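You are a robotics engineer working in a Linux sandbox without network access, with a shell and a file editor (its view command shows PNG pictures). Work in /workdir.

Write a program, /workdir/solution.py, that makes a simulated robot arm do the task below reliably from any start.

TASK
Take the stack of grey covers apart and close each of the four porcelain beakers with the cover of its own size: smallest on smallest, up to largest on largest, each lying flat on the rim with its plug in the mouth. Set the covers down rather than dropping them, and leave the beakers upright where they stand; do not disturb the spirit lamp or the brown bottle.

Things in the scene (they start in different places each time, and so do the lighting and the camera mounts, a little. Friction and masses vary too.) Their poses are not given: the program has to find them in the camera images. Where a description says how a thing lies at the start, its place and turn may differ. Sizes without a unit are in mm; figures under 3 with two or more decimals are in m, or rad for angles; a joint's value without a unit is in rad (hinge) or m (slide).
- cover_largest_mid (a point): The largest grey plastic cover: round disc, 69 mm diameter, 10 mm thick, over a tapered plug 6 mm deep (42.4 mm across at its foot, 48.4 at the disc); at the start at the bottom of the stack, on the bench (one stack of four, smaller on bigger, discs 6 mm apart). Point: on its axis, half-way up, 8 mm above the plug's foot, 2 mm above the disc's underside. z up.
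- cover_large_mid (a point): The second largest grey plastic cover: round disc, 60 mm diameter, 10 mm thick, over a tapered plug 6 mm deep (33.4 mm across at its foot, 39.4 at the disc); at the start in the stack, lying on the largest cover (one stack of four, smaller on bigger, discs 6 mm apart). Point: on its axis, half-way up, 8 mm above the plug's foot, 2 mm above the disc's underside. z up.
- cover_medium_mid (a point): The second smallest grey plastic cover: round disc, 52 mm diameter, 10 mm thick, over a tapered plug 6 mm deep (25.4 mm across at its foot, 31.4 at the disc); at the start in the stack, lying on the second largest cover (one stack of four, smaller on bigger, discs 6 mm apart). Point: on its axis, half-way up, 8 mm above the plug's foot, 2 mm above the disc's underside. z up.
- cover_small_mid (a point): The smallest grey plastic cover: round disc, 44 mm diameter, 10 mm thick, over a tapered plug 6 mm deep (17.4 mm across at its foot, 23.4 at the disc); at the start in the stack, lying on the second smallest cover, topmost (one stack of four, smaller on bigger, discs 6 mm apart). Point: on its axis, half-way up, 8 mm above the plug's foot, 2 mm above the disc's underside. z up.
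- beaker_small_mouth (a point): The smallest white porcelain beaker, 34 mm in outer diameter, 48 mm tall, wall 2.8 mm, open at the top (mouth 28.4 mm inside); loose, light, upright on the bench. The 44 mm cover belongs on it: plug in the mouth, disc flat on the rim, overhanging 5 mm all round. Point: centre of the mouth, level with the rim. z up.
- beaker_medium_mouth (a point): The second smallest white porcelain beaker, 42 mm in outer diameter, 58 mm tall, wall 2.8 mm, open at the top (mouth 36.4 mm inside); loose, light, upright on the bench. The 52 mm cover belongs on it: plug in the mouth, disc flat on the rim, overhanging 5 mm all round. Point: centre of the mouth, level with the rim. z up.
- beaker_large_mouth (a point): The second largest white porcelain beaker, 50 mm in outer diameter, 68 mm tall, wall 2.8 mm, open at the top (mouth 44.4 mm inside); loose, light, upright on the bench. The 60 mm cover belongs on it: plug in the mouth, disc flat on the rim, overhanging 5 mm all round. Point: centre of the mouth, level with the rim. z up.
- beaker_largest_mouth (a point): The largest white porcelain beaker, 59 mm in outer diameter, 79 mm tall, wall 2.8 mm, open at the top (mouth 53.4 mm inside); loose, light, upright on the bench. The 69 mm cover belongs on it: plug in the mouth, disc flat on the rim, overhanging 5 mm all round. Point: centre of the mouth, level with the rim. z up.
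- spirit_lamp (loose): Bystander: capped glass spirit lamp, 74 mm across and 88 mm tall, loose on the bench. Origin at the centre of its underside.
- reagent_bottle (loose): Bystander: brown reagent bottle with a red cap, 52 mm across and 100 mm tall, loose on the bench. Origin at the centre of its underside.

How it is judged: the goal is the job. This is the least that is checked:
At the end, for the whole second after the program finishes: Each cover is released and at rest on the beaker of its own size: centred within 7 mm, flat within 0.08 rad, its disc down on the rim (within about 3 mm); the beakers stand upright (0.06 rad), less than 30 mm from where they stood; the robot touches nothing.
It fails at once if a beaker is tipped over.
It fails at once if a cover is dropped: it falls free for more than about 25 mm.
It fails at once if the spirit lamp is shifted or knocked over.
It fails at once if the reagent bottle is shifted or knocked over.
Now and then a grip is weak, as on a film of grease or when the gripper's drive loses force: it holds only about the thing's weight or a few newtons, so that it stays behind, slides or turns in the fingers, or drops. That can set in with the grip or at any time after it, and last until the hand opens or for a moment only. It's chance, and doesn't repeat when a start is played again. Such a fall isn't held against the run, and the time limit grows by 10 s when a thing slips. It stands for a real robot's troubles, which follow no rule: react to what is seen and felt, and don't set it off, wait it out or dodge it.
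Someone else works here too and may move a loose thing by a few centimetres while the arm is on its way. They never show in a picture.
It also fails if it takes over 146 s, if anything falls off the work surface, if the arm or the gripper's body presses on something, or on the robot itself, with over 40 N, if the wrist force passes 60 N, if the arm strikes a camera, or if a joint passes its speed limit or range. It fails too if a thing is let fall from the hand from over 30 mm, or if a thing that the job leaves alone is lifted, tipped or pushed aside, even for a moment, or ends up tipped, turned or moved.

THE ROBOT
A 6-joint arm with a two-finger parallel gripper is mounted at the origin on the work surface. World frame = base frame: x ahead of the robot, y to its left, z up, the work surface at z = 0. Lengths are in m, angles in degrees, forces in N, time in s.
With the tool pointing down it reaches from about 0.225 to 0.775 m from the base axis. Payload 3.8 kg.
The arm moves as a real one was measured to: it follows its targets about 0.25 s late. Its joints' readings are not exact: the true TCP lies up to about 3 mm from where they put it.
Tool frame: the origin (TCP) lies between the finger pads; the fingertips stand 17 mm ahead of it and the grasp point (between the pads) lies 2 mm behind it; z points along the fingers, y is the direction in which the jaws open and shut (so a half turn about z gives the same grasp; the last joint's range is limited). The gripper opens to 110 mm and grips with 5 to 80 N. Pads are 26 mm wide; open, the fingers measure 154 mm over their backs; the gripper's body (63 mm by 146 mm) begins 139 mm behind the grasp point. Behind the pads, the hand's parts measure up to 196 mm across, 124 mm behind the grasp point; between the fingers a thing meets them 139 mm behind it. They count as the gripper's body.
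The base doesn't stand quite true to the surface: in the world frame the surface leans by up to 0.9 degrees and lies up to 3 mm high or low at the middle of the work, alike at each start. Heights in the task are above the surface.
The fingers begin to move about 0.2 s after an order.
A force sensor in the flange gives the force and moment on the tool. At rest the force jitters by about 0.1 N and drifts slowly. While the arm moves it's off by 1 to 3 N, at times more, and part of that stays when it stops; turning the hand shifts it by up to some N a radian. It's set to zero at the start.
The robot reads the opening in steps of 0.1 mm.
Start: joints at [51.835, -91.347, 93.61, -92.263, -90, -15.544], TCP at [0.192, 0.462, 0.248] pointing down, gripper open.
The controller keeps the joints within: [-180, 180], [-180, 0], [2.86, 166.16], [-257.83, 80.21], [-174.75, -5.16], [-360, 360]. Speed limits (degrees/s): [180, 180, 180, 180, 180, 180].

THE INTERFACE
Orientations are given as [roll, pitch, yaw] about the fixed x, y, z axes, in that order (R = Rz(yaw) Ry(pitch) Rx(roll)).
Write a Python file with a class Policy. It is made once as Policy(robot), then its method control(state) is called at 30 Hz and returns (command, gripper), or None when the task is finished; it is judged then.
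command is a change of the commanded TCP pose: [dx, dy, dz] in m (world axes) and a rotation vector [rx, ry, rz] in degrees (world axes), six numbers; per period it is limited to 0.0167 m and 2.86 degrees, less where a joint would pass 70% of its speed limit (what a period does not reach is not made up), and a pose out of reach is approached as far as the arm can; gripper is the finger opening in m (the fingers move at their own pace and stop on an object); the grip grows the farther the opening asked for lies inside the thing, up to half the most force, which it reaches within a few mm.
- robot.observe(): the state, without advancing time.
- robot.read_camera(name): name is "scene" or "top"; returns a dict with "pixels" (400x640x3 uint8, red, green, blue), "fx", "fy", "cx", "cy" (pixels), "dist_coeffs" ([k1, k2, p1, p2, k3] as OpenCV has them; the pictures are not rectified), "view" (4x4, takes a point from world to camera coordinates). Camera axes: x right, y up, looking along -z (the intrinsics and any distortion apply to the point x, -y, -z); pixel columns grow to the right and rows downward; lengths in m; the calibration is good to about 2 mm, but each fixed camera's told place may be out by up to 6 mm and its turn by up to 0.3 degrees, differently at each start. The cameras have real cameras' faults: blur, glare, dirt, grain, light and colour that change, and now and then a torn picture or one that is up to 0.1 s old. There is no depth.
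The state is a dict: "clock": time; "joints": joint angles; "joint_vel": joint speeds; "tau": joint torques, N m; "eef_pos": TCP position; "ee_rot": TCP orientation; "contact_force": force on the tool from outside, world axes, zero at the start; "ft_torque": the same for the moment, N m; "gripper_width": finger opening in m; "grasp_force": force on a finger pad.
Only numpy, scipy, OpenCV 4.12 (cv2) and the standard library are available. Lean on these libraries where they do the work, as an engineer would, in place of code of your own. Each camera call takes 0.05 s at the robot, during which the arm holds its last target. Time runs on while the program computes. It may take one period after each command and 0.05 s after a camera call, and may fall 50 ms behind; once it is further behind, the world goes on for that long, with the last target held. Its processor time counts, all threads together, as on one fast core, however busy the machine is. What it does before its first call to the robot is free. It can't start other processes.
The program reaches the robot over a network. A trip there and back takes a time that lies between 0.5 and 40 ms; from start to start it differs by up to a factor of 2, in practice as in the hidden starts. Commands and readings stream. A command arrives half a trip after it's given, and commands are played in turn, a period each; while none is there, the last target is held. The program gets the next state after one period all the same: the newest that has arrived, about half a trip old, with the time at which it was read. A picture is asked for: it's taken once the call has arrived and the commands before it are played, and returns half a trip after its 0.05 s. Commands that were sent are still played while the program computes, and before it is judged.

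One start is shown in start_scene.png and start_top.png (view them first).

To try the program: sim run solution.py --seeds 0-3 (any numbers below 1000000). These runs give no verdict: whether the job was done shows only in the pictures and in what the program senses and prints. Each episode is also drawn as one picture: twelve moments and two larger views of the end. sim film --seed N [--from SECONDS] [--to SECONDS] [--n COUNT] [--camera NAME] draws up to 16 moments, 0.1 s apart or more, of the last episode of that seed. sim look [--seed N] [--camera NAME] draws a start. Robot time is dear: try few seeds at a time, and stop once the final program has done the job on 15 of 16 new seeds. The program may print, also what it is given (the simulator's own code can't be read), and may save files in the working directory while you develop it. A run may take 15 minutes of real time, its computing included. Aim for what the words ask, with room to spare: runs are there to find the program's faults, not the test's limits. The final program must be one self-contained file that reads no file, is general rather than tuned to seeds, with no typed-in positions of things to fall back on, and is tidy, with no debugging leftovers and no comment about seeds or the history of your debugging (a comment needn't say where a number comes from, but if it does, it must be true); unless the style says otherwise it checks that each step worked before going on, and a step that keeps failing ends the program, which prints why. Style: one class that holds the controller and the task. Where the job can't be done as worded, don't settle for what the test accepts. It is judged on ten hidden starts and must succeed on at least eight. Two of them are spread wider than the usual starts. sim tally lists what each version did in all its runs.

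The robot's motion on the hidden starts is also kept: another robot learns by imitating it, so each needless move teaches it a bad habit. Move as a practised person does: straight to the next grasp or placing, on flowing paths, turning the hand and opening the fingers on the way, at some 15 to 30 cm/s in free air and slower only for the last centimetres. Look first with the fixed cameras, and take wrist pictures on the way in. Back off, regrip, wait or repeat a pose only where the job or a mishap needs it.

View /workdir/start_scene.png

View /workdir/start_top.png

```bash
cd /workdir; ls -la; sim --help; sim run --help; sim look --help; sim film --help; nproc; python3 -c "import cv2,scipy,numpy;print(cv2.__version__,scipy.__version__,numpy.__version__)"
```

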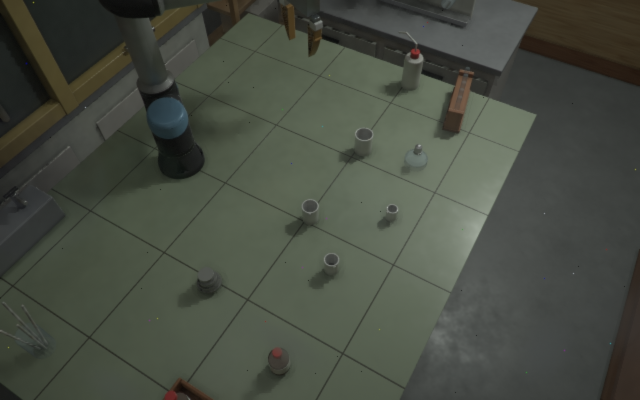

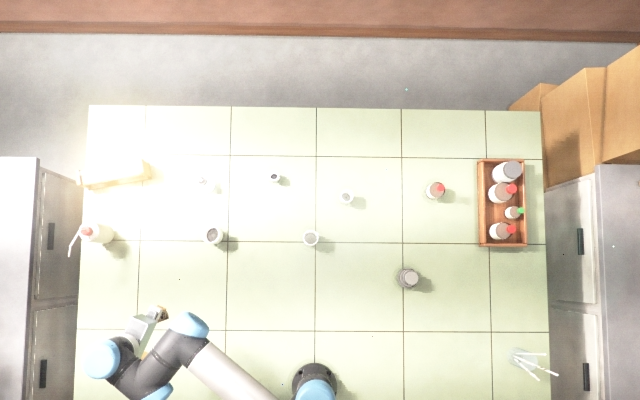

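```text
total 512
drwxr-xr-x  3 agent agent   4096 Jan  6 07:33 .
drwxr-xr-x 23 root  root    4096 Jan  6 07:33 ..
drwxr-xr-x  2 agent agent   4096 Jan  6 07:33 pics
-rw-r--r--  1 agent agent 225537 Jan  1  1970 start_scene.png
-rw-r--r--  1 agent agent 279718 Jan  1  1970 start_top.png
usage: sim [-h] {run,look,film,tally} ...

positional arguments:
  {run,look,film,tally}

options:
  -h, --help            show this help message and exit
usage: sim run [-h] [--seeds SEEDS] [--film] program

positional arguments:
  program

options:
  -h, --help     show this help message and exit
  --seeds SEEDS
  --film
usage: sim look [-h] [--seed SEED] [--camera CAMERA]

options:
  -h, --help       show this help message and exit
  --seed SEED
  --camera CAMERA
usage: sim film [-h] [--seed SEED] [--from START] [--to STOP] [--n N]
                [--camera CAMERA]

options:
  -h, --help       show this help message and exit
  --seed SEED
  --from START
  --to STOP
  --n N
  --camera CAMERA
4
4.12.0 1.16.1 2.3.5
```

```bash
cd /workdir; mkdir -p data; cat > grab.py <<'E'
import numpy as np, pickle, os, time
class Policy:
    def __init__(s, robot):
        s.r=robot
    def control(s, st):
        d={'st':st,'scene':[],'top':[]}
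        for i in range(4):
            for c in ('scene','top'):
                d[c].append(s.r.read_camera(c))
        n=len([f for f in os.listdir('data') if f.startswith('g')])
        pickle.dump(d,open('data/g%02d.pkl'%n,'wb'))
        if n==0:
            print(st)
        for c in ('scene','top'):
            if n<2: print({k:v for k,v in d[c][0].items() if k!='pixels'})
        print(n, s.r.observe()['clock'])
        return None
E
time sim run grab.py --seeds 0-7; ls data pics; sim tally
```

```text
seed 0: ran (1.82 s)
  peaks (forces smoothed over 0.04 s; joint_speed as a share of its limit): {'wrist_N': 0.03, 'joint_speed': 0.0}
  printed:
    2 0.5167
seed 1: ran (1.83 s)
  peaks (forces smoothed over 0.04 s; joint_speed as a share of its limit): {'wrist_N': 0.03, 'joint_speed': 0.0}
  printed:
    {'fx': 509.6444444444445, 'fy': 509.28888888888895, 'cx': 318.7, 'cy': 203.67777777777778, 'dist_coeffs': array([0., 0., 0., 0., 0.]), 'view': array([[ 0.87202147,  0.48942754, -0.00626425, -0.48433116],
           [-0.39044926,  0.70327412,  0.59410006,  0.1257479 ],
           [ 0.29517442, -0.51562214,  0.80436675, -1.69795956],
           [ 0.        ,  0.        ,  0.        ,  1.        ]])}
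    {'fx': 471.7, 'fy': 471.7, 'cx': 305.7, 'cy': 223.39999999999998, 'dist_coeffs': array([-0.0166,  0.    ,  0.    ,  0.    ,  0.    ]), 'view': array([[-0.02008488, -0.99974203,  0.01060529,  0.05809818],
           [ 0.99549855, -0.01901468,  0.09284973, -0.53508075],
           [-0.09262413,  0.01242242,  0.99562365, -1.56388704],
           [ 0.        ,  0.        ,  0.        ,  1.        ]])}
    1 0.525
seed 2: ran (1.77 s)
  peaks (forces smoothed over 0.04 s; joint_speed as a share of its limit): {'wrist_N': 0.03, 'joint_speed': 0.0}
  printed:
    3 0.475
seed 3: ran (1.77 s)
  peaks (forces smoothed over 0.04 s; joint_speed as a share of its limit): {'wrist_N': 0.03, 'joint_speed': 0.0}
  printed:
    {'clock': 0.0, 'joints': array([ 51.83572091, -91.34643209,  93.60984457, -92.26362293,
           -90.00021046, -15.5441158 ]), 'joint_vel': array([-0.04148287,  0.05959948,  0.0446957 ,  0.00155036,  0.01502845,
           -0.08430497]), 'tau': array([-1.63947713e-01, -2.27975578e+01, -2.46334754e+01, -2.86459165e+00,
            2.66446582e-02, -6.63206977e-03]), 'eef_pos': array([0.19230124, 0.46154024, 0.24810148]), 'ee_rot': array([-1.79999741e+02,  1.46362583e-04, -1.12620163e+02]), 'contact_force': array([0., 0., 0.]), 'ft_torque': array([-0.0041435 ,  0.00064899,  0.0031587 ]), 'grasp_force': 0.0, 'gripper_width': 0.11052600000000001}
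    {'fx': 509.6444444444445, 'fy': 509.28888888888895, 'cx': 318.7, 'cy': 203.67777777777778, 'dist_coeffs': array([0., 0., 0., 0., 0.]), 'view': array([[ 0.86583316,  0.50008797, -0.01565107, -0.47809267],
           [-0.40261836,  0.714967  ,  0.57159483,  0.15817092],
           [ 0.2970377 , -0.48860435,  0.82038673, -1.72001253],
           [ 0.        ,  0.        ,  0.        ,  1.        ]])}
    {'fx': 471.7, 'fy': 471.7, 'cx': 305.7, 'cy': 223.39999999999998, 'dist_coeffs': array([-0.0166,  0.    ,  0.    ,  0.    ,  0.    ]), 'view': array([[ 0.02338972, -0.99968589,  0.00900208,  0.04337558],
           [ 0.99750676,  0.02393655,  0.06638756, -0.52109837],
           [-0.06658219,  0.00742685,  0.9977533 , -1.58151881],
           [ 0.        ,  0.        ,  0.        ,  1.        ]])}
    0 0.475
seed 4: ran (1.84 s)
  peaks (forces smoothed over 0.04 s; joint_speed as a share of its limit): {'wrist_N': 0.03, 'joint_speed': 0.0}
  printed:
    4 0.5333
seed 5: ran (1.81 s)
  peaks (forces smoothed over 0.04 s; joint_speed as a share of its limit): {'wrist_N': 0.03, 'joint_speed': 0.0}
  printed:
    5 0.5
seed 6: ran (1.82 s)
  peaks (forces smoothed over 0.04 s; joint_speed as a share of its limit): {'wrist_N': 0.03, 'joint_speed': 0.0}
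  printed:
    7 0.5167
seed 7: ran (1.8 s)
  peaks (forces smoothed over 0.04 s; joint_speed as a share of its limit): {'wrist_N': 0.03, 'joint_speed': 0.0}
  printed:
    6 0.4917
8 run
data:
g00.pkl
g01.pkl
g02.pkl
g03.pkl
g04.pkl
g05.pkl
g06.pkl
g07.pkl

pics:
version 1, grab.py: 8 runs, on seeds 0-7; peak wrist force 0 N, highest fall 0 mm, largest shift of a thing to be left alone 0 mm
The program as it stands hasn't run.

real	0m10.769s
user	0m0.028s
sys	0m0.000s
```

```bash
cd /workdir; cat > v.py <<'E'
import pickle,cv2,numpy as np
for c in ('scene','top'):
    ims=[]
    for n in range(8):
        d=pickle.load(open('data/g%02d.pkl'%n,'rb'))
        ims.append(d[c][0]['pixels'][:,:,::-1])
        V=d[c][0]['view'];print(c,np.linalg.inv(V)[:3,3].round(3))
    cv2.imwrite('pics/m_%s.png'%c,np.vstack([np.hstack(ims[i:i+2]) for i in range(0,8,2)]))
E
python3 v.py
```

View /workdir/pics/m_scene.png

View /workdir/pics/m_top.png

```text
scene [ 0.989 -0.714  1.313]
scene [ 0.973 -0.727  1.288]
scene [ 0.97  -0.705  1.326]
scene [ 0.989 -0.699  1.312]
scene [ 0.986 -0.689  1.312]
scene [ 0.976 -0.717  1.312]
scene [ 0.964 -0.723  1.287]
scene [ 0.972 -0.711  1.319]
top [0.413 0.068 1.612]
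top [0.389 0.067 1.606]
top [0.406 0.056 1.585]
top [0.4   0.084 1.611]
top [0.39  0.054 1.61 ]
top [0.399 0.079 1.597]
top [0.386 0.058 1.59 ]
top [0.426 0.053 1.6  ]
```

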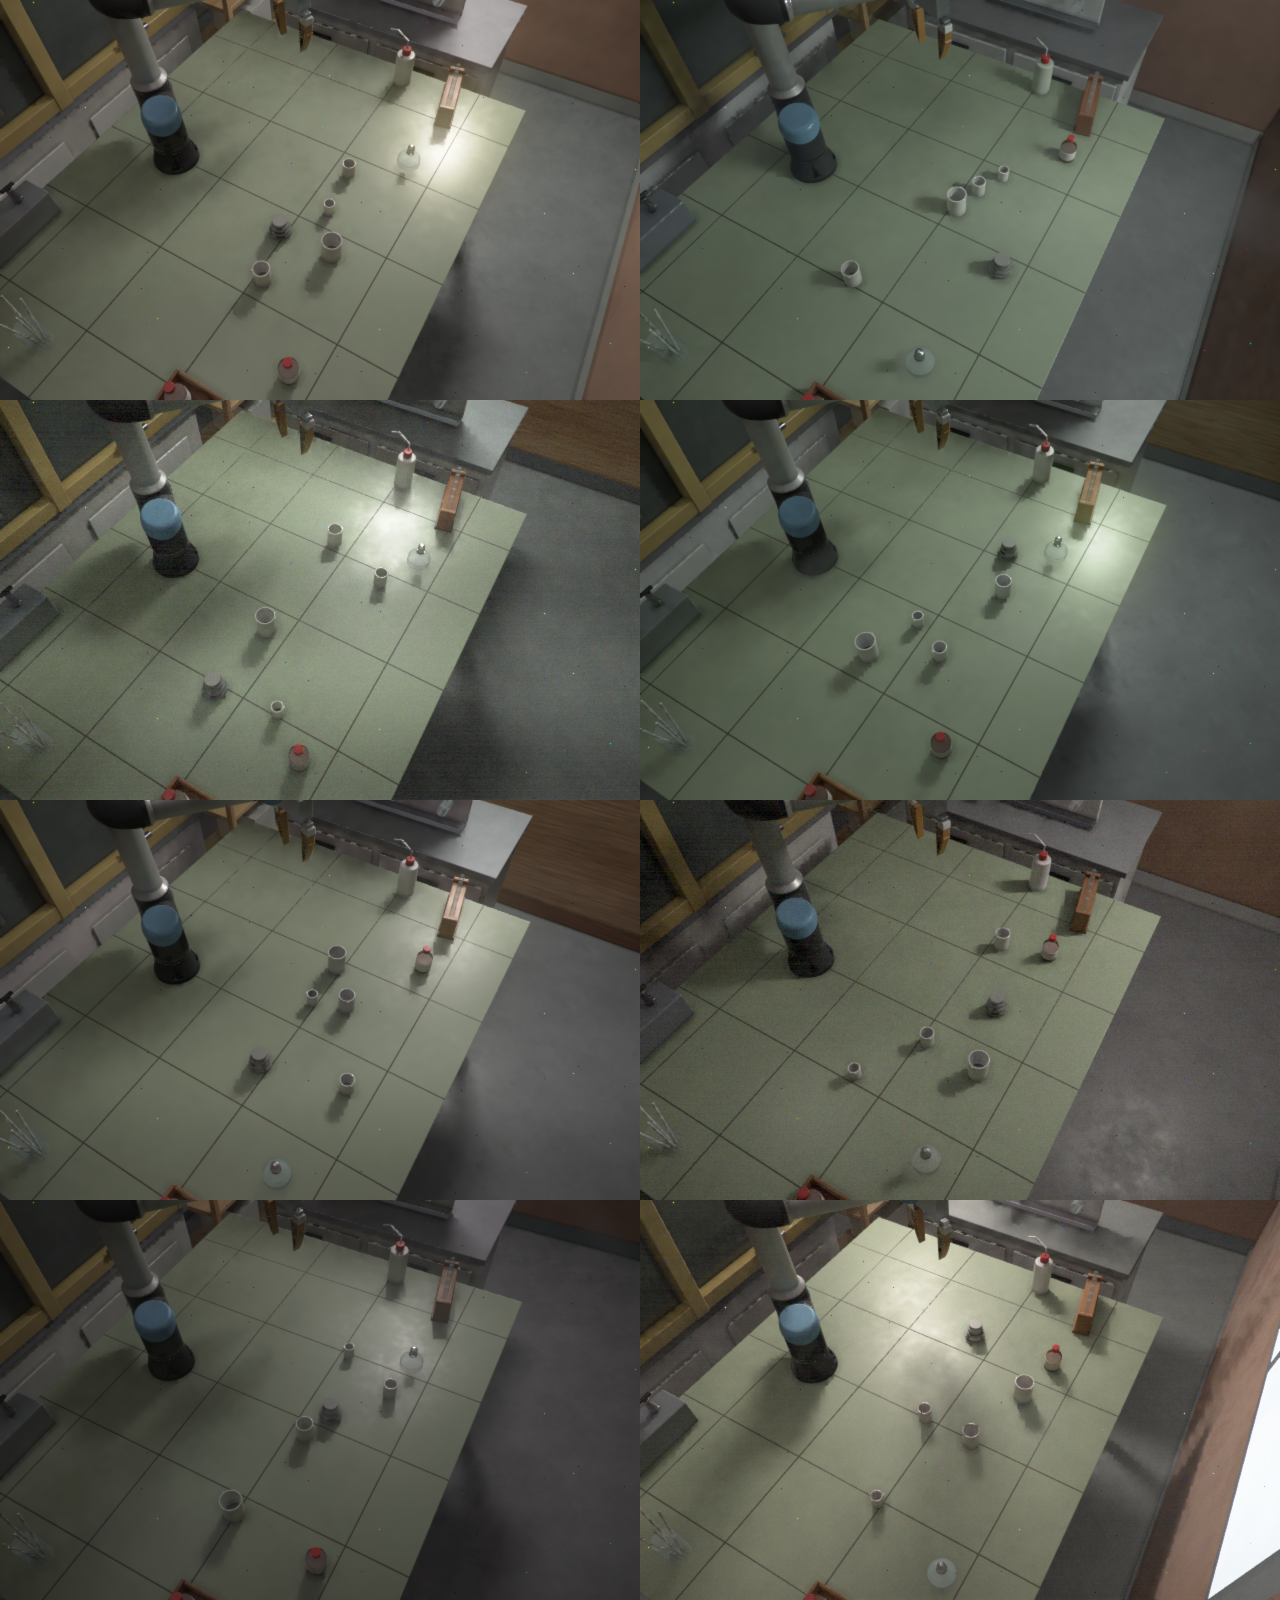

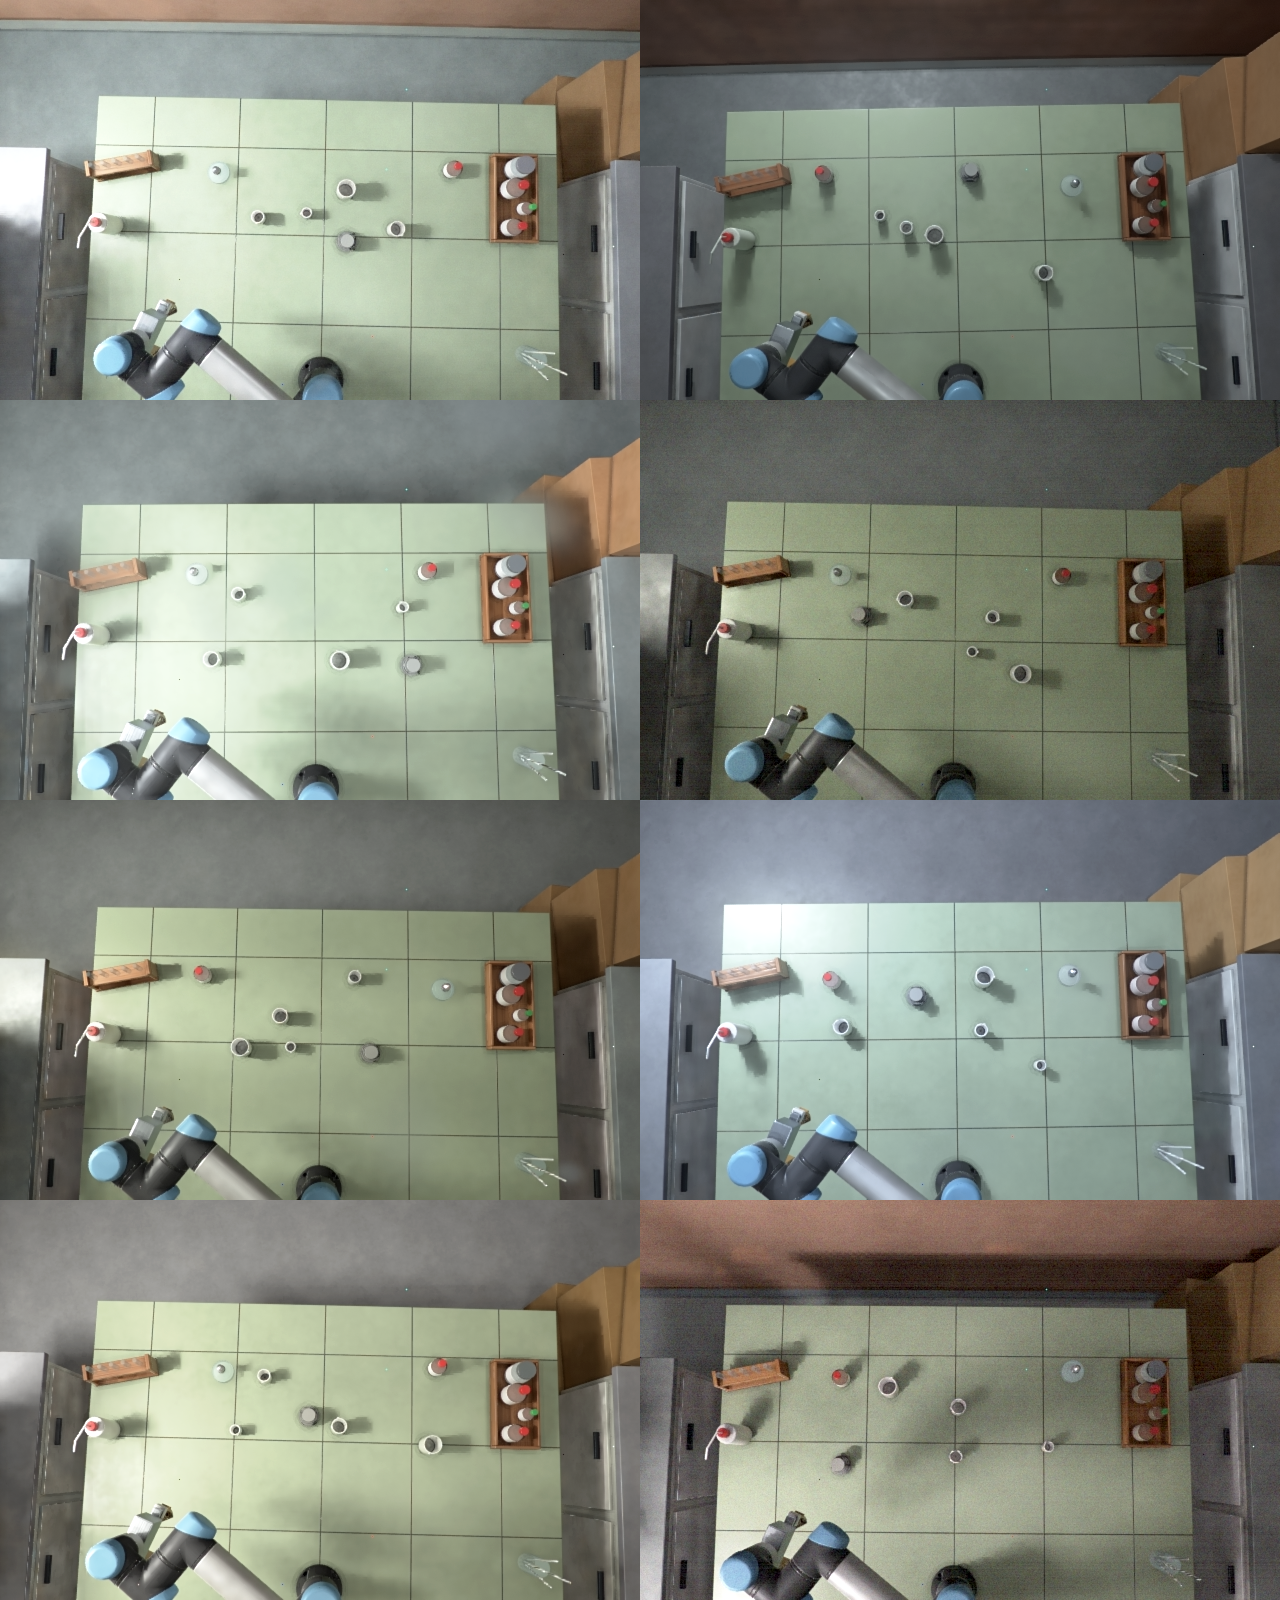

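```bash
cd /workdir; cat > v.py <<'E'
import pickle,cv2,numpy as np
d=pickle.load(open('data/g04.pkl','rb'))
a=d['top'][0]['pixels'][150:280,180:470,::-1]
b=np.mean([x['pixels'] for x in d['scene']],0).astype('uint8')[130:310,200:490,::-1]
c=cv2.imread('start_top.png')[160:295,180:470]
cv2.imwrite('pics/z.png',cv2.resize(np.vstack([a,cv2.convertScaleAbs(b,alpha=1.6),c]),None,fx=4,fy=4,interpolation=cv2.INTER_CUBIC))
for n in range(8):
    d=pickle.load(open('data/g%02d.pkl'%n,'rb'))
    for c in ('scene','top'):
        p=np.array([x['pixels'] for x in d[c]],float)
        print(n,c,p.mean((1,2,3)).round(1),[np.std(p[i]-p[i+1]).round(1) for i in range(3)])
E
python3 v.py
```

View /workdir/pics/z.png

```text
0 scene [95.7 92.8 94.4 94.3] [np.float64(2.1), np.float64(1.1), np.float64(1.9)]
0 top [157.2 150.7 150.6 147.6] [np.float64(2.6), np.float64(1.9), np.float64(2.1)]
1 scene [81.  80.7 80.5 80.6] [np.float64(1.0), np.float64(1.0), np.float64(1.0)]
1 top [98.3 98.3 94.8 98.9] [np.float64(0.8), np.float64(1.3), np.float64(1.4)]
2 scene [98.4 98.8 99.5 99.4] [np.float64(5.2), np.float64(5.3), np.float64(5.3)]
2 top [158.4 156.4 150.3 154.1] [np.float64(0.9), np.float64(1.6), np.float64(1.2)]
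3 scene [86.1 85.7 85.9 86. ] [np.float64(1.6), np.float64(0.9), np.float64(0.9)]
3 top [93.7 97.1 97.5 96.6] [np.float64(5.5), np.float64(5.0), np.float64(5.5)]
4 scene [84.6 84.6 85.2 85.7] [np.float64(1.9), np.float64(1.8), np.float64(1.9)]
4 top [121.4 121.7 121.6 121.2] [np.float64(2.4), np.float64(2.4), np.float64(2.4)]
5 scene [82.7 81.6 82.8 81.7] [np.float64(3.9), np.float64(4.0), np.float64(3.9)]
5 top [149.4 151.2 149.4 150.4] [np.float64(0.9), np.float64(0.9), np.float64(0.7)]
6 scene [64.5 64.4 65.4 64.5] [np.float64(0.6), np.float64(0.8), np.float64(0.7)]
6 top [143.6 143.7 147.8 143.6] [np.float64(1.1), np.float64(1.3), np.float64(1.4)]
7 scene [106.3 104.8 106.3 106.4] [np.float64(2.4), np.float64(2.4), np.float64(2.3)]
7 top [110.  114.6 114.7 115.2] [np.float64(6.5), np.float64(6.5), np.float64(6.4)]
```

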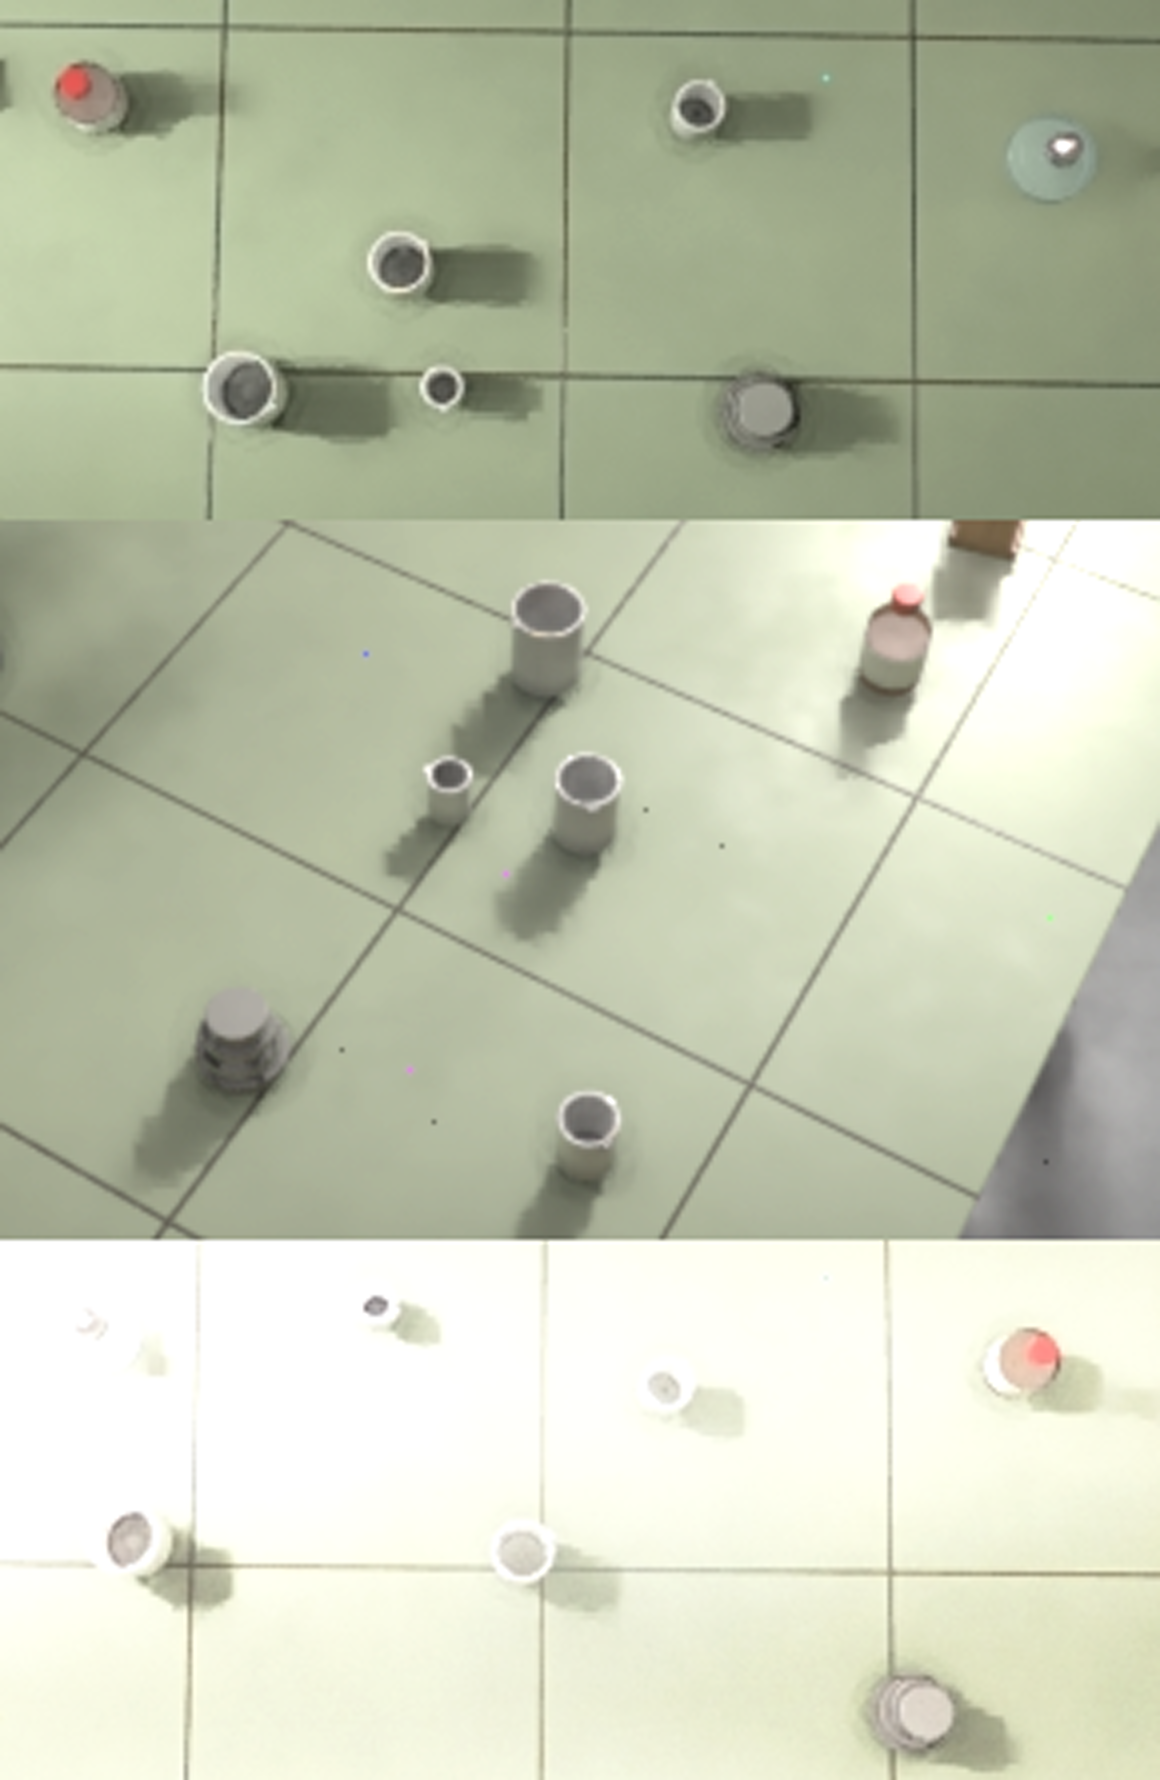

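```bash
cd /workdir; sed -i "s/'data\/g%02d.pkl'%n/'data\/g%d.pkl'%int(abs(d['top'][0]['view'][0,3]*1e7)+100)/; s/if n<2: print.*/pass/; s/range(4)/range(3)/" grab.py; sim run grab.py --seeds 8-27 | grep -c ran; ls data | wc -l
cat > p.py <<'E'
import pickle,cv2,numpy as np,glob,time
from scipy import ndimage as ni
BD=np.array([34,42,50,59])/1e3;BH=np.array([48,58,68,79])/1e3;CD=np.array([44,52,60,69])/1e3
def prep(fr):
    c=fr[0];im=np.median([f['pixels'] for f in fr],0).astype(np.float32)
    K=np.array([[c['fx'],0,c['cx']],[0,c['fy'],c['cy']],[0,0,1]])
    return dict(im=im,K=K,d=np.array(c['dist_coeffs']),P=np.diag([1,-1,-1.])@c['view'][:3])
def warp(v,z,lo,n,step):
    H=v['P']@np.array([[step,0,lo[0]],[0,step,lo[1]],[0,0,z],[0,0,1]])
    mx,my=cv2.initUndistortRectifyMap(v['K'],v['d'],np.linalg.inv(H),np.eye(3),tuple(n),cv2.CV_32FC1)
    return cv2.remap(v['im'],mx,my,cv2.INTER_CUBIC,borderMode=cv2.BORDER_REPLICATE)
def grads(a,step,s):
    a=cv2.GaussianBlur(a,(0,0),s/step)
    return cv2.Sobel(a,cv2.CV_32F,1,0)/(8e3*step),cv2.Sobel(a,cv2.CV_32F,0,1)/(8e3*step)
def ring(r,step,R):
    n=int(R/step)+3;y,x=np.mgrid[-n:n+1,-n:n+1]*step;d=np.hypot(x,y)+1e-9
    w=np.clip(1-abs(d-r)/step,0,1);w/=w.sum()
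    return w,x/d,y/d,d
f=lambda a,k:cv2.filter2D(a,-1,k.astype(np.float32))
def score(v,kind,r,z,lo,n,step):
    im=np.log(np.maximum(warp(v,z,lo,n,step),0)+15)
    L=im.mean(2);C=im[...,1]-(im[...,0]+im[...,2])/2
    gx,gy=grads(L,step,.0008)
    if kind=='b':
        m=np.sqrt(gx*gx+gy*gy+.02**2);gx/=m;gy/=m
        w1,cx,cy,d=ring(r-.0014-.0022,step,r+.001);w2=ring(r-.0014+.0022,step,r+.001)[0];w=(w1-w2)/2
        return f(gx,w*cx)+f(gy,w*cy)
    hx,hy=grads(C*2,step,.0015)
    m=gx*gx+gy*gy+hx*hx+hy*hy;e=m+.015**2
    w,cx,cy,d=ring(r,step,r)
    s=f((gx*gx-gy*gy+hx*hx-hy*hy)/e,w*(cx*cx-cy*cy))+f(2*(gx*gy+hx*hy)/e,w*2*cx*cy)
    ins=(d<r-.005)*1.;ins/=ins.sum()
    return s-f(m/e,ins)
if __name__=='__main__':
  for fn in sorted(glob.glob('data/g*.pkl')):
    d=pickle.load(open(fn,'rb'));V=[prep(d[c]) for c in('scene','top')]
    lo=np.array([.15,-.53]);n=(330,530);st=.002;t=time.time();out=[]
    for kind,r,z in [('b',BD[i]/2,BH[i]) for i in range(4)]+[('c',.022,.064)]:
        S=[score(v,kind,r,z,lo,n,st) for v in V]
        T=sum(ni.maximum_filter(s,9) for s in S)
        j,i=np.unravel_index(cv2.GaussianBlur(T,(0,0),2).argmax(),T.shape);p=lo+st*np.array([i,j]);best=T[j,i]
        T[max(j-15,0):j+15,max(i-15,0):i+15]=0
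        ps=[];sc=[]
        for v in V:
            s=score(v,kind,r,z,p-.06,(121,121),.001)[45:76,45:76]
            j,i=np.unravel_index(s.argmax(),s.shape);ps.append(p-.015+.001*np.array([i,j]));sc.append(s.max())
        dd=(ps[0]-ps[1])*1e3
        out.append('%4d %4d %.2f %.2f|%.2f (%3d %3d)'%(*(ps[0]*1e3),*sc,T.max(),*dd.round()))
    print(fn[5:-4].ljust(8),'  '.join(out),'%.2f'%(time.time()-t))
E
python3 p.py
```

```text
20
28
g00       555   57 0.90 0.93|0.65 (  0   2)   538  217 0.86 0.91|0.61 (  1   1)   506 -238 0.94 0.88|0.61 ( -2   5)   635  -70 0.92 0.87|0.53 (  0   2)   463  -77 0.66 0.84|0.84 (  0   3) 0.30
g01       576  256 0.83 0.95|0.66 (  9 -12)   533  167 0.86 0.95|0.76 (  9 -12)   372 -279 0.85 0.93|0.58 (  5  -8)   506   75 0.86 0.93|0.53 (  8 -11)   721  -50 0.64 0.60|0.72 (  9 -11) 0.30
g02       582 -285 0.92 0.85|0.59 (-11   3)   629  259 0.71 0.87|0.62 ( -9   4)   415  344 0.77 0.80|0.53 (-11   6)   406  -70 0.91 0.90|0.47 (-12   3)   388 -308 0.60 0.87|0.61 (-13   5) 0.30
g03       441  -47 0.92 0.95|0.64 ( -9   7)   558 -114 0.93 0.93|0.64 (-10   7)   614  175 0.93 0.95|0.63 ( -8   5)   371 -207 0.94 0.91|0.64 (-10   7)   560  326 0.58 0.48|0.64 ( -8   5) 0.31
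g04       458  104 0.92 0.96|0.70 ( -3   3)   699 -106 0.93 0.92|0.72 (  0   3)   561  142 0.87 0.95|0.61 ( -3   4)   453  269 0.84 0.94|0.50 ( -4   4)   443 -160 0.68 0.82|0.91 ( -3   4) 0.30
g05       383 -276 0.91 0.93|0.68 ( -3  -2)   503  -83 0.92 0.94|0.77 ( -1  -4)   520  369 0.84 0.89|0.66 ( -1  -7)   681  -95 0.94 0.90|0.50 (  0  -3)   622  129 0.46 0.86|0.47 ( -1  -4) 0.30
g06       508  292 0.80 0.93|0.63 (  0   4)   690  201 0.79 0.92|0.60 (  1   3)   525  -46 0.92 0.90|0.64 ( -4   6)   470 -345 0.93 0.84|0.45 ( -7   8)   559   52 0.55 0.85|0.96 ( -3   6) 0.31
g07       470 -304 0.85 0.85|0.61 (  0   8)   435    1 0.74 0.88|0.71 (  2   6)   599   -6 0.71 0.90|0.63 (  3   5)   662  223 0.89 0.91|0.50 (  4   4)   405  381 0.41 0.48|0.68 (  2   5) 0.31
g104371   350 -254 0.96 0.88|0.69 (  8  -1)   501  339 0.87 0.94|0.70 ( 12 -10)   546 -259 0.92 0.92|0.59 (  8  -1)   576  243 0.84 0.95|0.42 ( 11  -8)   461  -38 0.61 0.79|0.97 (  9  -4) 0.29
g158985   603  201 0.95 0.90|0.64 (  6   4)   668 -146 0.94 0.88|0.59 (  6   6)   585  277 0.86 0.80|0.61 (  6   5)   529 -388 0.96 0.78|0.63 (  4   5)   539  -27 0.62 0.79|0.71 (  5   5) 0.30
g180672   382  307 0.82 0.95|0.68 (  9  -1)   658 -245 0.95 0.86|0.69 (  3   3)   649   72 0.92 0.89|0.52 (  7   0)   426   65 0.91 0.97|0.50 (  6   2)   498 -451 0.70 0.76|0.86 (  3   7) 0.30
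g223823   531  108 0.89 0.95|0.75 (  0   3)   438 -316 0.93 0.90|0.70 ( -4   4)   435  300 0.87 0.93|0.68 (  0   3)   635 -117 0.96 0.92|0.56 ( -1   2)   537  -55 0.26 0.73|0.37 ( -1   3) 0.30
g267720   671  164 0.85 0.94|0.68 ( -1   6)   521   21 0.89 0.96|0.67 (  0   7)   396 -317 0.94 0.91|0.63 ( -3   8)   612 -251 0.95 0.86|0.64 ( -2   8)   393  345 0.52 0.64|0.67 ( -1   6) 0.29
g312648   456 -425 0.96 0.89|0.66 (-15  -3)   443  386 0.88 0.95|0.65 ( -9  -4)   670  -44 0.92 0.93|0.56 (-11  -5)   514  216 0.91 0.93|0.51 ( -9  -4)   474  -76 0.66 0.83|1.00 (-13  -3) 0.28
g326559   552  330 0.83 0.89|0.68 (  9 -14)   714  -69 0.93 0.88|0.72 (  5  -8)   624  276 0.88 0.83|0.51 (  8 -14)   504    6 0.89 0.87|0.62 (  6  -9)   523 -174 0.66 0.80|0.92 (  6  -8) 0.29
g357758   608  236 0.79 0.94|0.62 (  2   5)   480  -83 0.95 0.92|0.66 (  0   7)   382 -310 0.90 0.76|0.65 ( -1  11)   696  -65 0.93 0.86|0.47 (  0   6)   465  390 0.45 0.75|0.63 (  4   4) 0.29
g391201   615  100 0.73 0.95|0.74 ( -6  -3)   551 -271 0.92 0.92|0.79 ( -8  -2)   570  337 0.74 0.93|0.45 ( -5  -3)   498  100 0.80 0.95|0.58 ( -7  -2)   398 -223 0.56 0.84|0.87 ( -8  -1) 0.29
g394082   481   89 0.93 0.95|0.67 (  6   2)   393  405 0.87 0.93|0.67 (  6  -1)   604 -153 0.95 0.92|0.54 (  7   3)   572   99 0.92 0.94|0.63 (  8   2)   491 -275 0.71 0.89|1.10 (  7   4) 0.30
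g431427   713  -85 0.95 0.74|0.67 (  7  -2)   477 -238 0.95 0.71|0.56 (  4   0)   557   63 0.89 0.61|0.69 (  7  -2)   443  373 0.87 0.47|0.54 ( 10  -2)   701  171 0.61 0.62|0.77 (  9  -2) 0.30
g486322   629 -180 0.92 0.94|0.60 (  5  -4)   345  296 0.59 0.90|0.77 ( 11  -5)   661   74 0.90 0.92|0.60 (  9  -6)   385 -184 0.91 0.87|0.42 (  4  -3)   526 -100 0.71 0.69|0.80 (  5  -3) 0.28
g489562   418  305 0.82 0.95|0.76 (  6  -2)   573 -335 0.95 0.93|0.63 (  0  -1)   687   88 0.88 0.93|0.64 (  5  -3)   610  -71 0.94 0.93|0.47 (  2  -2)   445   69 0.67 0.79|0.85 (  4  -1) 0.28
g494788   443 -453 0.94 0.88|0.62 ( -9   2)   426  -15 0.93 0.95|0.63 ( -5  -3)   591  -52 0.95 0.94|0.62 ( -6  -3)   624  231 0.93 0.94|0.42 ( -3  -6)   521  249 0.53 0.58|0.89 ( -4  -7) 0.30
g523127   606 -154 0.94 0.94|0.57 (  3 -11)   530  -82 0.95 0.94|0.69 (  4 -12)   485  260 0.90 0.96|0.67 (  7 -15)   440 -431 0.96 0.89|0.46 (  1  -8)   594  261 0.39 0.78|0.67 (  8 -15) 0.29
g524184   404  369 0.81 0.41|0.56 ( -9   4)   439  -69 0.94 0.68|0.70 (-10   4)   567  215 0.92 0.39|0.68 (-10   5)   636 -106 0.95 0.53|0.49 (-10   5)   498 -388 0.68 0.63|0.71 (-11   5) 0.29
g525664   473  354 0.80 0.89|0.67 ( 11  -9)   514 -244 0.95 0.89|0.67 (  9  -5)   662   62 0.84 0.91|0.55 ( 11  -7)   528  -26 0.89 0.87|0.46 ( 10  -7)   620 -237 0.66 0.82|0.85 (  9  -6) 0.29
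g557284   487   25 0.92 0.87|0.58 (  1  -4)   551   60 0.94 0.81|0.65 (  2  -4)   447 -355 0.94 0.67|0.63 ( -1   0)   576 -221 0.94 0.70|0.65 (  0  -2)   388  206 0.59 0.53|0.62 (  2  -5) 0.30
g570470   396  296 0.35 0.64|0.71 ( -4   4)   655 -173 0.78 0.55|0.82 (  0   1)   369 -215 0.91 0.87|0.64 ( -5   8)   631  203 0.91 0.94|0.51 ( -3   2)   366 -214 0.66 0.38|0.80 ( -7   0) 0.30
g587642   436  344 0.76 0.91|0.73 (  9   8)   399 -335 0.91 0.91|0.66 (  5  14)   624  -76 0.93 0.91|0.53 (  7  10)   520  104 0.84 0.93|0.45 (  9  10)   512 -113 0.63 0.67|0.64 (  7  12) 0.29
```

```bash
cd /workdir; cat > ex.py <<'E'
import numpy as np, pickle
class Policy:
    def __init__(s, robot):
        s.r=robot; s.g=None; s.log=[]; s.pics=[]
    def control(s, st):
        s.st=st
        if s.g is None:
            s.p=np.array(st['eef_pos']); s.yaw=st['ee_rot'][2]; s.w=.11; s.g=s.task()
        s.log.append((st,s.p.copy(),s.yaw,s.w))
        try: p,y=next(s.g)
        except StopIteration:
            pickle.dump((s.log,s.pics),open('data/ex.pkl','wb')); return None
        c=[*(p-s.p),0,0,y-s.yaw]; s.p=p; s.yaw=y
        return c,s.w
    def go(s,p,yaw=None,v=.2):
        p=np.array(p,float);a=s.p.copy();y0=s.yaw;yaw=y0 if yaw is None else yaw
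        n=int(max(np.linalg.norm(p-a)/v*30,abs(yaw-y0)/1.5,10))
        for i in range(1,n+1):
            u=i/n;u=u*u*(3-2*u); yield a+(p-a)*u,y0+(yaw-y0)*u
    def wait(s,t):
        for i in range(int(t*30)): yield s.p,s.yaw
    def pic(s,name):
        yield from s.wait(.5)
        s.pics.append((name,s.st,s.r.read_camera('scene'),s.r.read_camera('top')))
        yield s.p,s.yaw
    def touch(s,x,y):
        yield from s.go([x,y,.14]); yield from s.go([x,y,.028]); yield from s.pic('t')
        f0=s.st['contact_force'][2]
        while s.st['contact_force'][2]-f0<2.5 and s.p[2]>0.005: yield s.p-[0,0,.005/30],s.yaw
        print('touch',s.st['clock'],s.st['eef_pos'],s.p,s.st['contact_force'])
        yield s.p+[0,0,.002],s.yaw
        yield from s.go([x,y,.14])
    def task(s):
        yield from s.pic('start')
        s.w=.075
        yield from s.go([.444,-.162,.15],-46); yield from s.pic('above')
        yield from s.go([.444,-.162,.095]); yield from s.pic('hover')
        yield from s.go([.444,-.162,.0715],v=.03); yield from s.pic('around')
        s.w=.036; yield from s.wait(.7); yield from s.pic('grip'); print(s.st)
        yield from s.go([.444,-.162,.14]); yield from s.pic('lift')
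        yield from s.go([.459,.102,.14],-57); yield from s.pic('over')
        yield from s.go([.459,.102,.085]); yield from s.pic('hover2')
        yield from s.go([.459,.102,.14])
        yield from s.go([.35,0,.14]);yield from s.go([.35,0,.03]);yield from s.pic('low')
        s.w=.07;yield from s.wait(.7);yield from s.go([.35,0,.14]); s.w=0.02
        for x,y in((.33,.35),(.68,.15),(.6,-.24),(.33,-.35)):
            yield from s.touch(x,y)
E
sim run ex.py --seeds 4; ls pics
cat > v.py <<'E'
import pickle,cv2,numpy as np
from p import *
log,pics=pickle.load(open('data/ex.pkl','rb'))
def proj(v,p):
    q=v['K']@v['P']@np.r_[p,1];return q[:2]/q[2]
T=[]
for n,st,a,b in pics[:12]:
    v=prep([a]);u=proj(v,st['eef_pos']);im=cv2.getRectSubPix(a['pixels'],(90,90),(u[0],u[1]-10))
    im=cv2.resize(cv2.convertScaleAbs(im[...,::-1],alpha=1.5),None,fx=4,fy=4,interpolation=cv2.INTER_CUBIC);cv2.putText(im,n,(5,20),0,.7,(0,255,255));T.append(im)
cv2.imwrite('pics/z.png',np.vstack([np.hstack(T[i:i+4]) for i in(0,4,8)]))
cv2.imwrite('pics/z2.png',np.vstack([np.hstack([pics[i][2]['pixels'],pics[i][3]['pixels']]) for i in(2,7,10)])[...,::-1])
E
python3 v.py
```

View /workdir/pics/z.png

View /workdir/pics/z2.png

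```text
seed 4: ran (41.61 s)
  peaks (forces smoothed over 0.04 s; joint_speed as a share of its limit): {'wrist_N': 7.59, 'joint_speed': 0.44}
  printed:
    {'clock': 8.5083, 'joints': array([ -36.5157462 ,  -88.44909912,  117.78270476, -119.3338161 ,
            -90.00021046, -170.51567758]), 'joint_vel': array([-0.00343691,  0.02084531, -0.00277894, -0.05769218,  0.02380076,
           -0.00209636]), 'tau': array([ 4.31638008e-01, -2.30235168e+01, -2.17324947e+01, -2.82853162e+00,
            7.50511036e-02,  1.68332030e-02]), 'eef_pos': array([ 0.44400305, -0.16200508,  0.07150629]), 'ee_rot': array([ 1.79999827e+02, -2.42261306e-04, -4.60000686e+01]), 'contact_force': array([ 5.9073698 , -1.44011013,  0.29330243]), 'ft_torque': array([-0.03522297, -0.15474342,  0.00900356]), 'grasp_force': 40.00009149312973, 'gripper_width': 0.040112}
    touch 22.25 [0.33006438 0.35004079 0.0127115 ] [0.33       0.35       0.01133333] [ 3.66324004 -0.97763271  4.38457324]
    touch 29.325 [0.68009141 0.15000177 0.01332021] [0.68       0.15       0.01183333] [ 2.88453557 -1.30613179  3.39796676]
    touch 35.125 [ 0.60006168 -0.24004138  0.01942676] [ 0.6   -0.24   0.018] [ 3.51475026 -0.81639805  3.64282063]
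    touch 39.6917 [ 0.33002537 -0.350074    0.02271823] [ 0.33       -0.35        0.02133333] [ 3.72328638 -0.52612582  4.14967276]
seed 4 drawn, picture: /workdir/pics/film_29_4.png
1 run
film_29_4.png
m_scene.png
m_top.png
z.png
```

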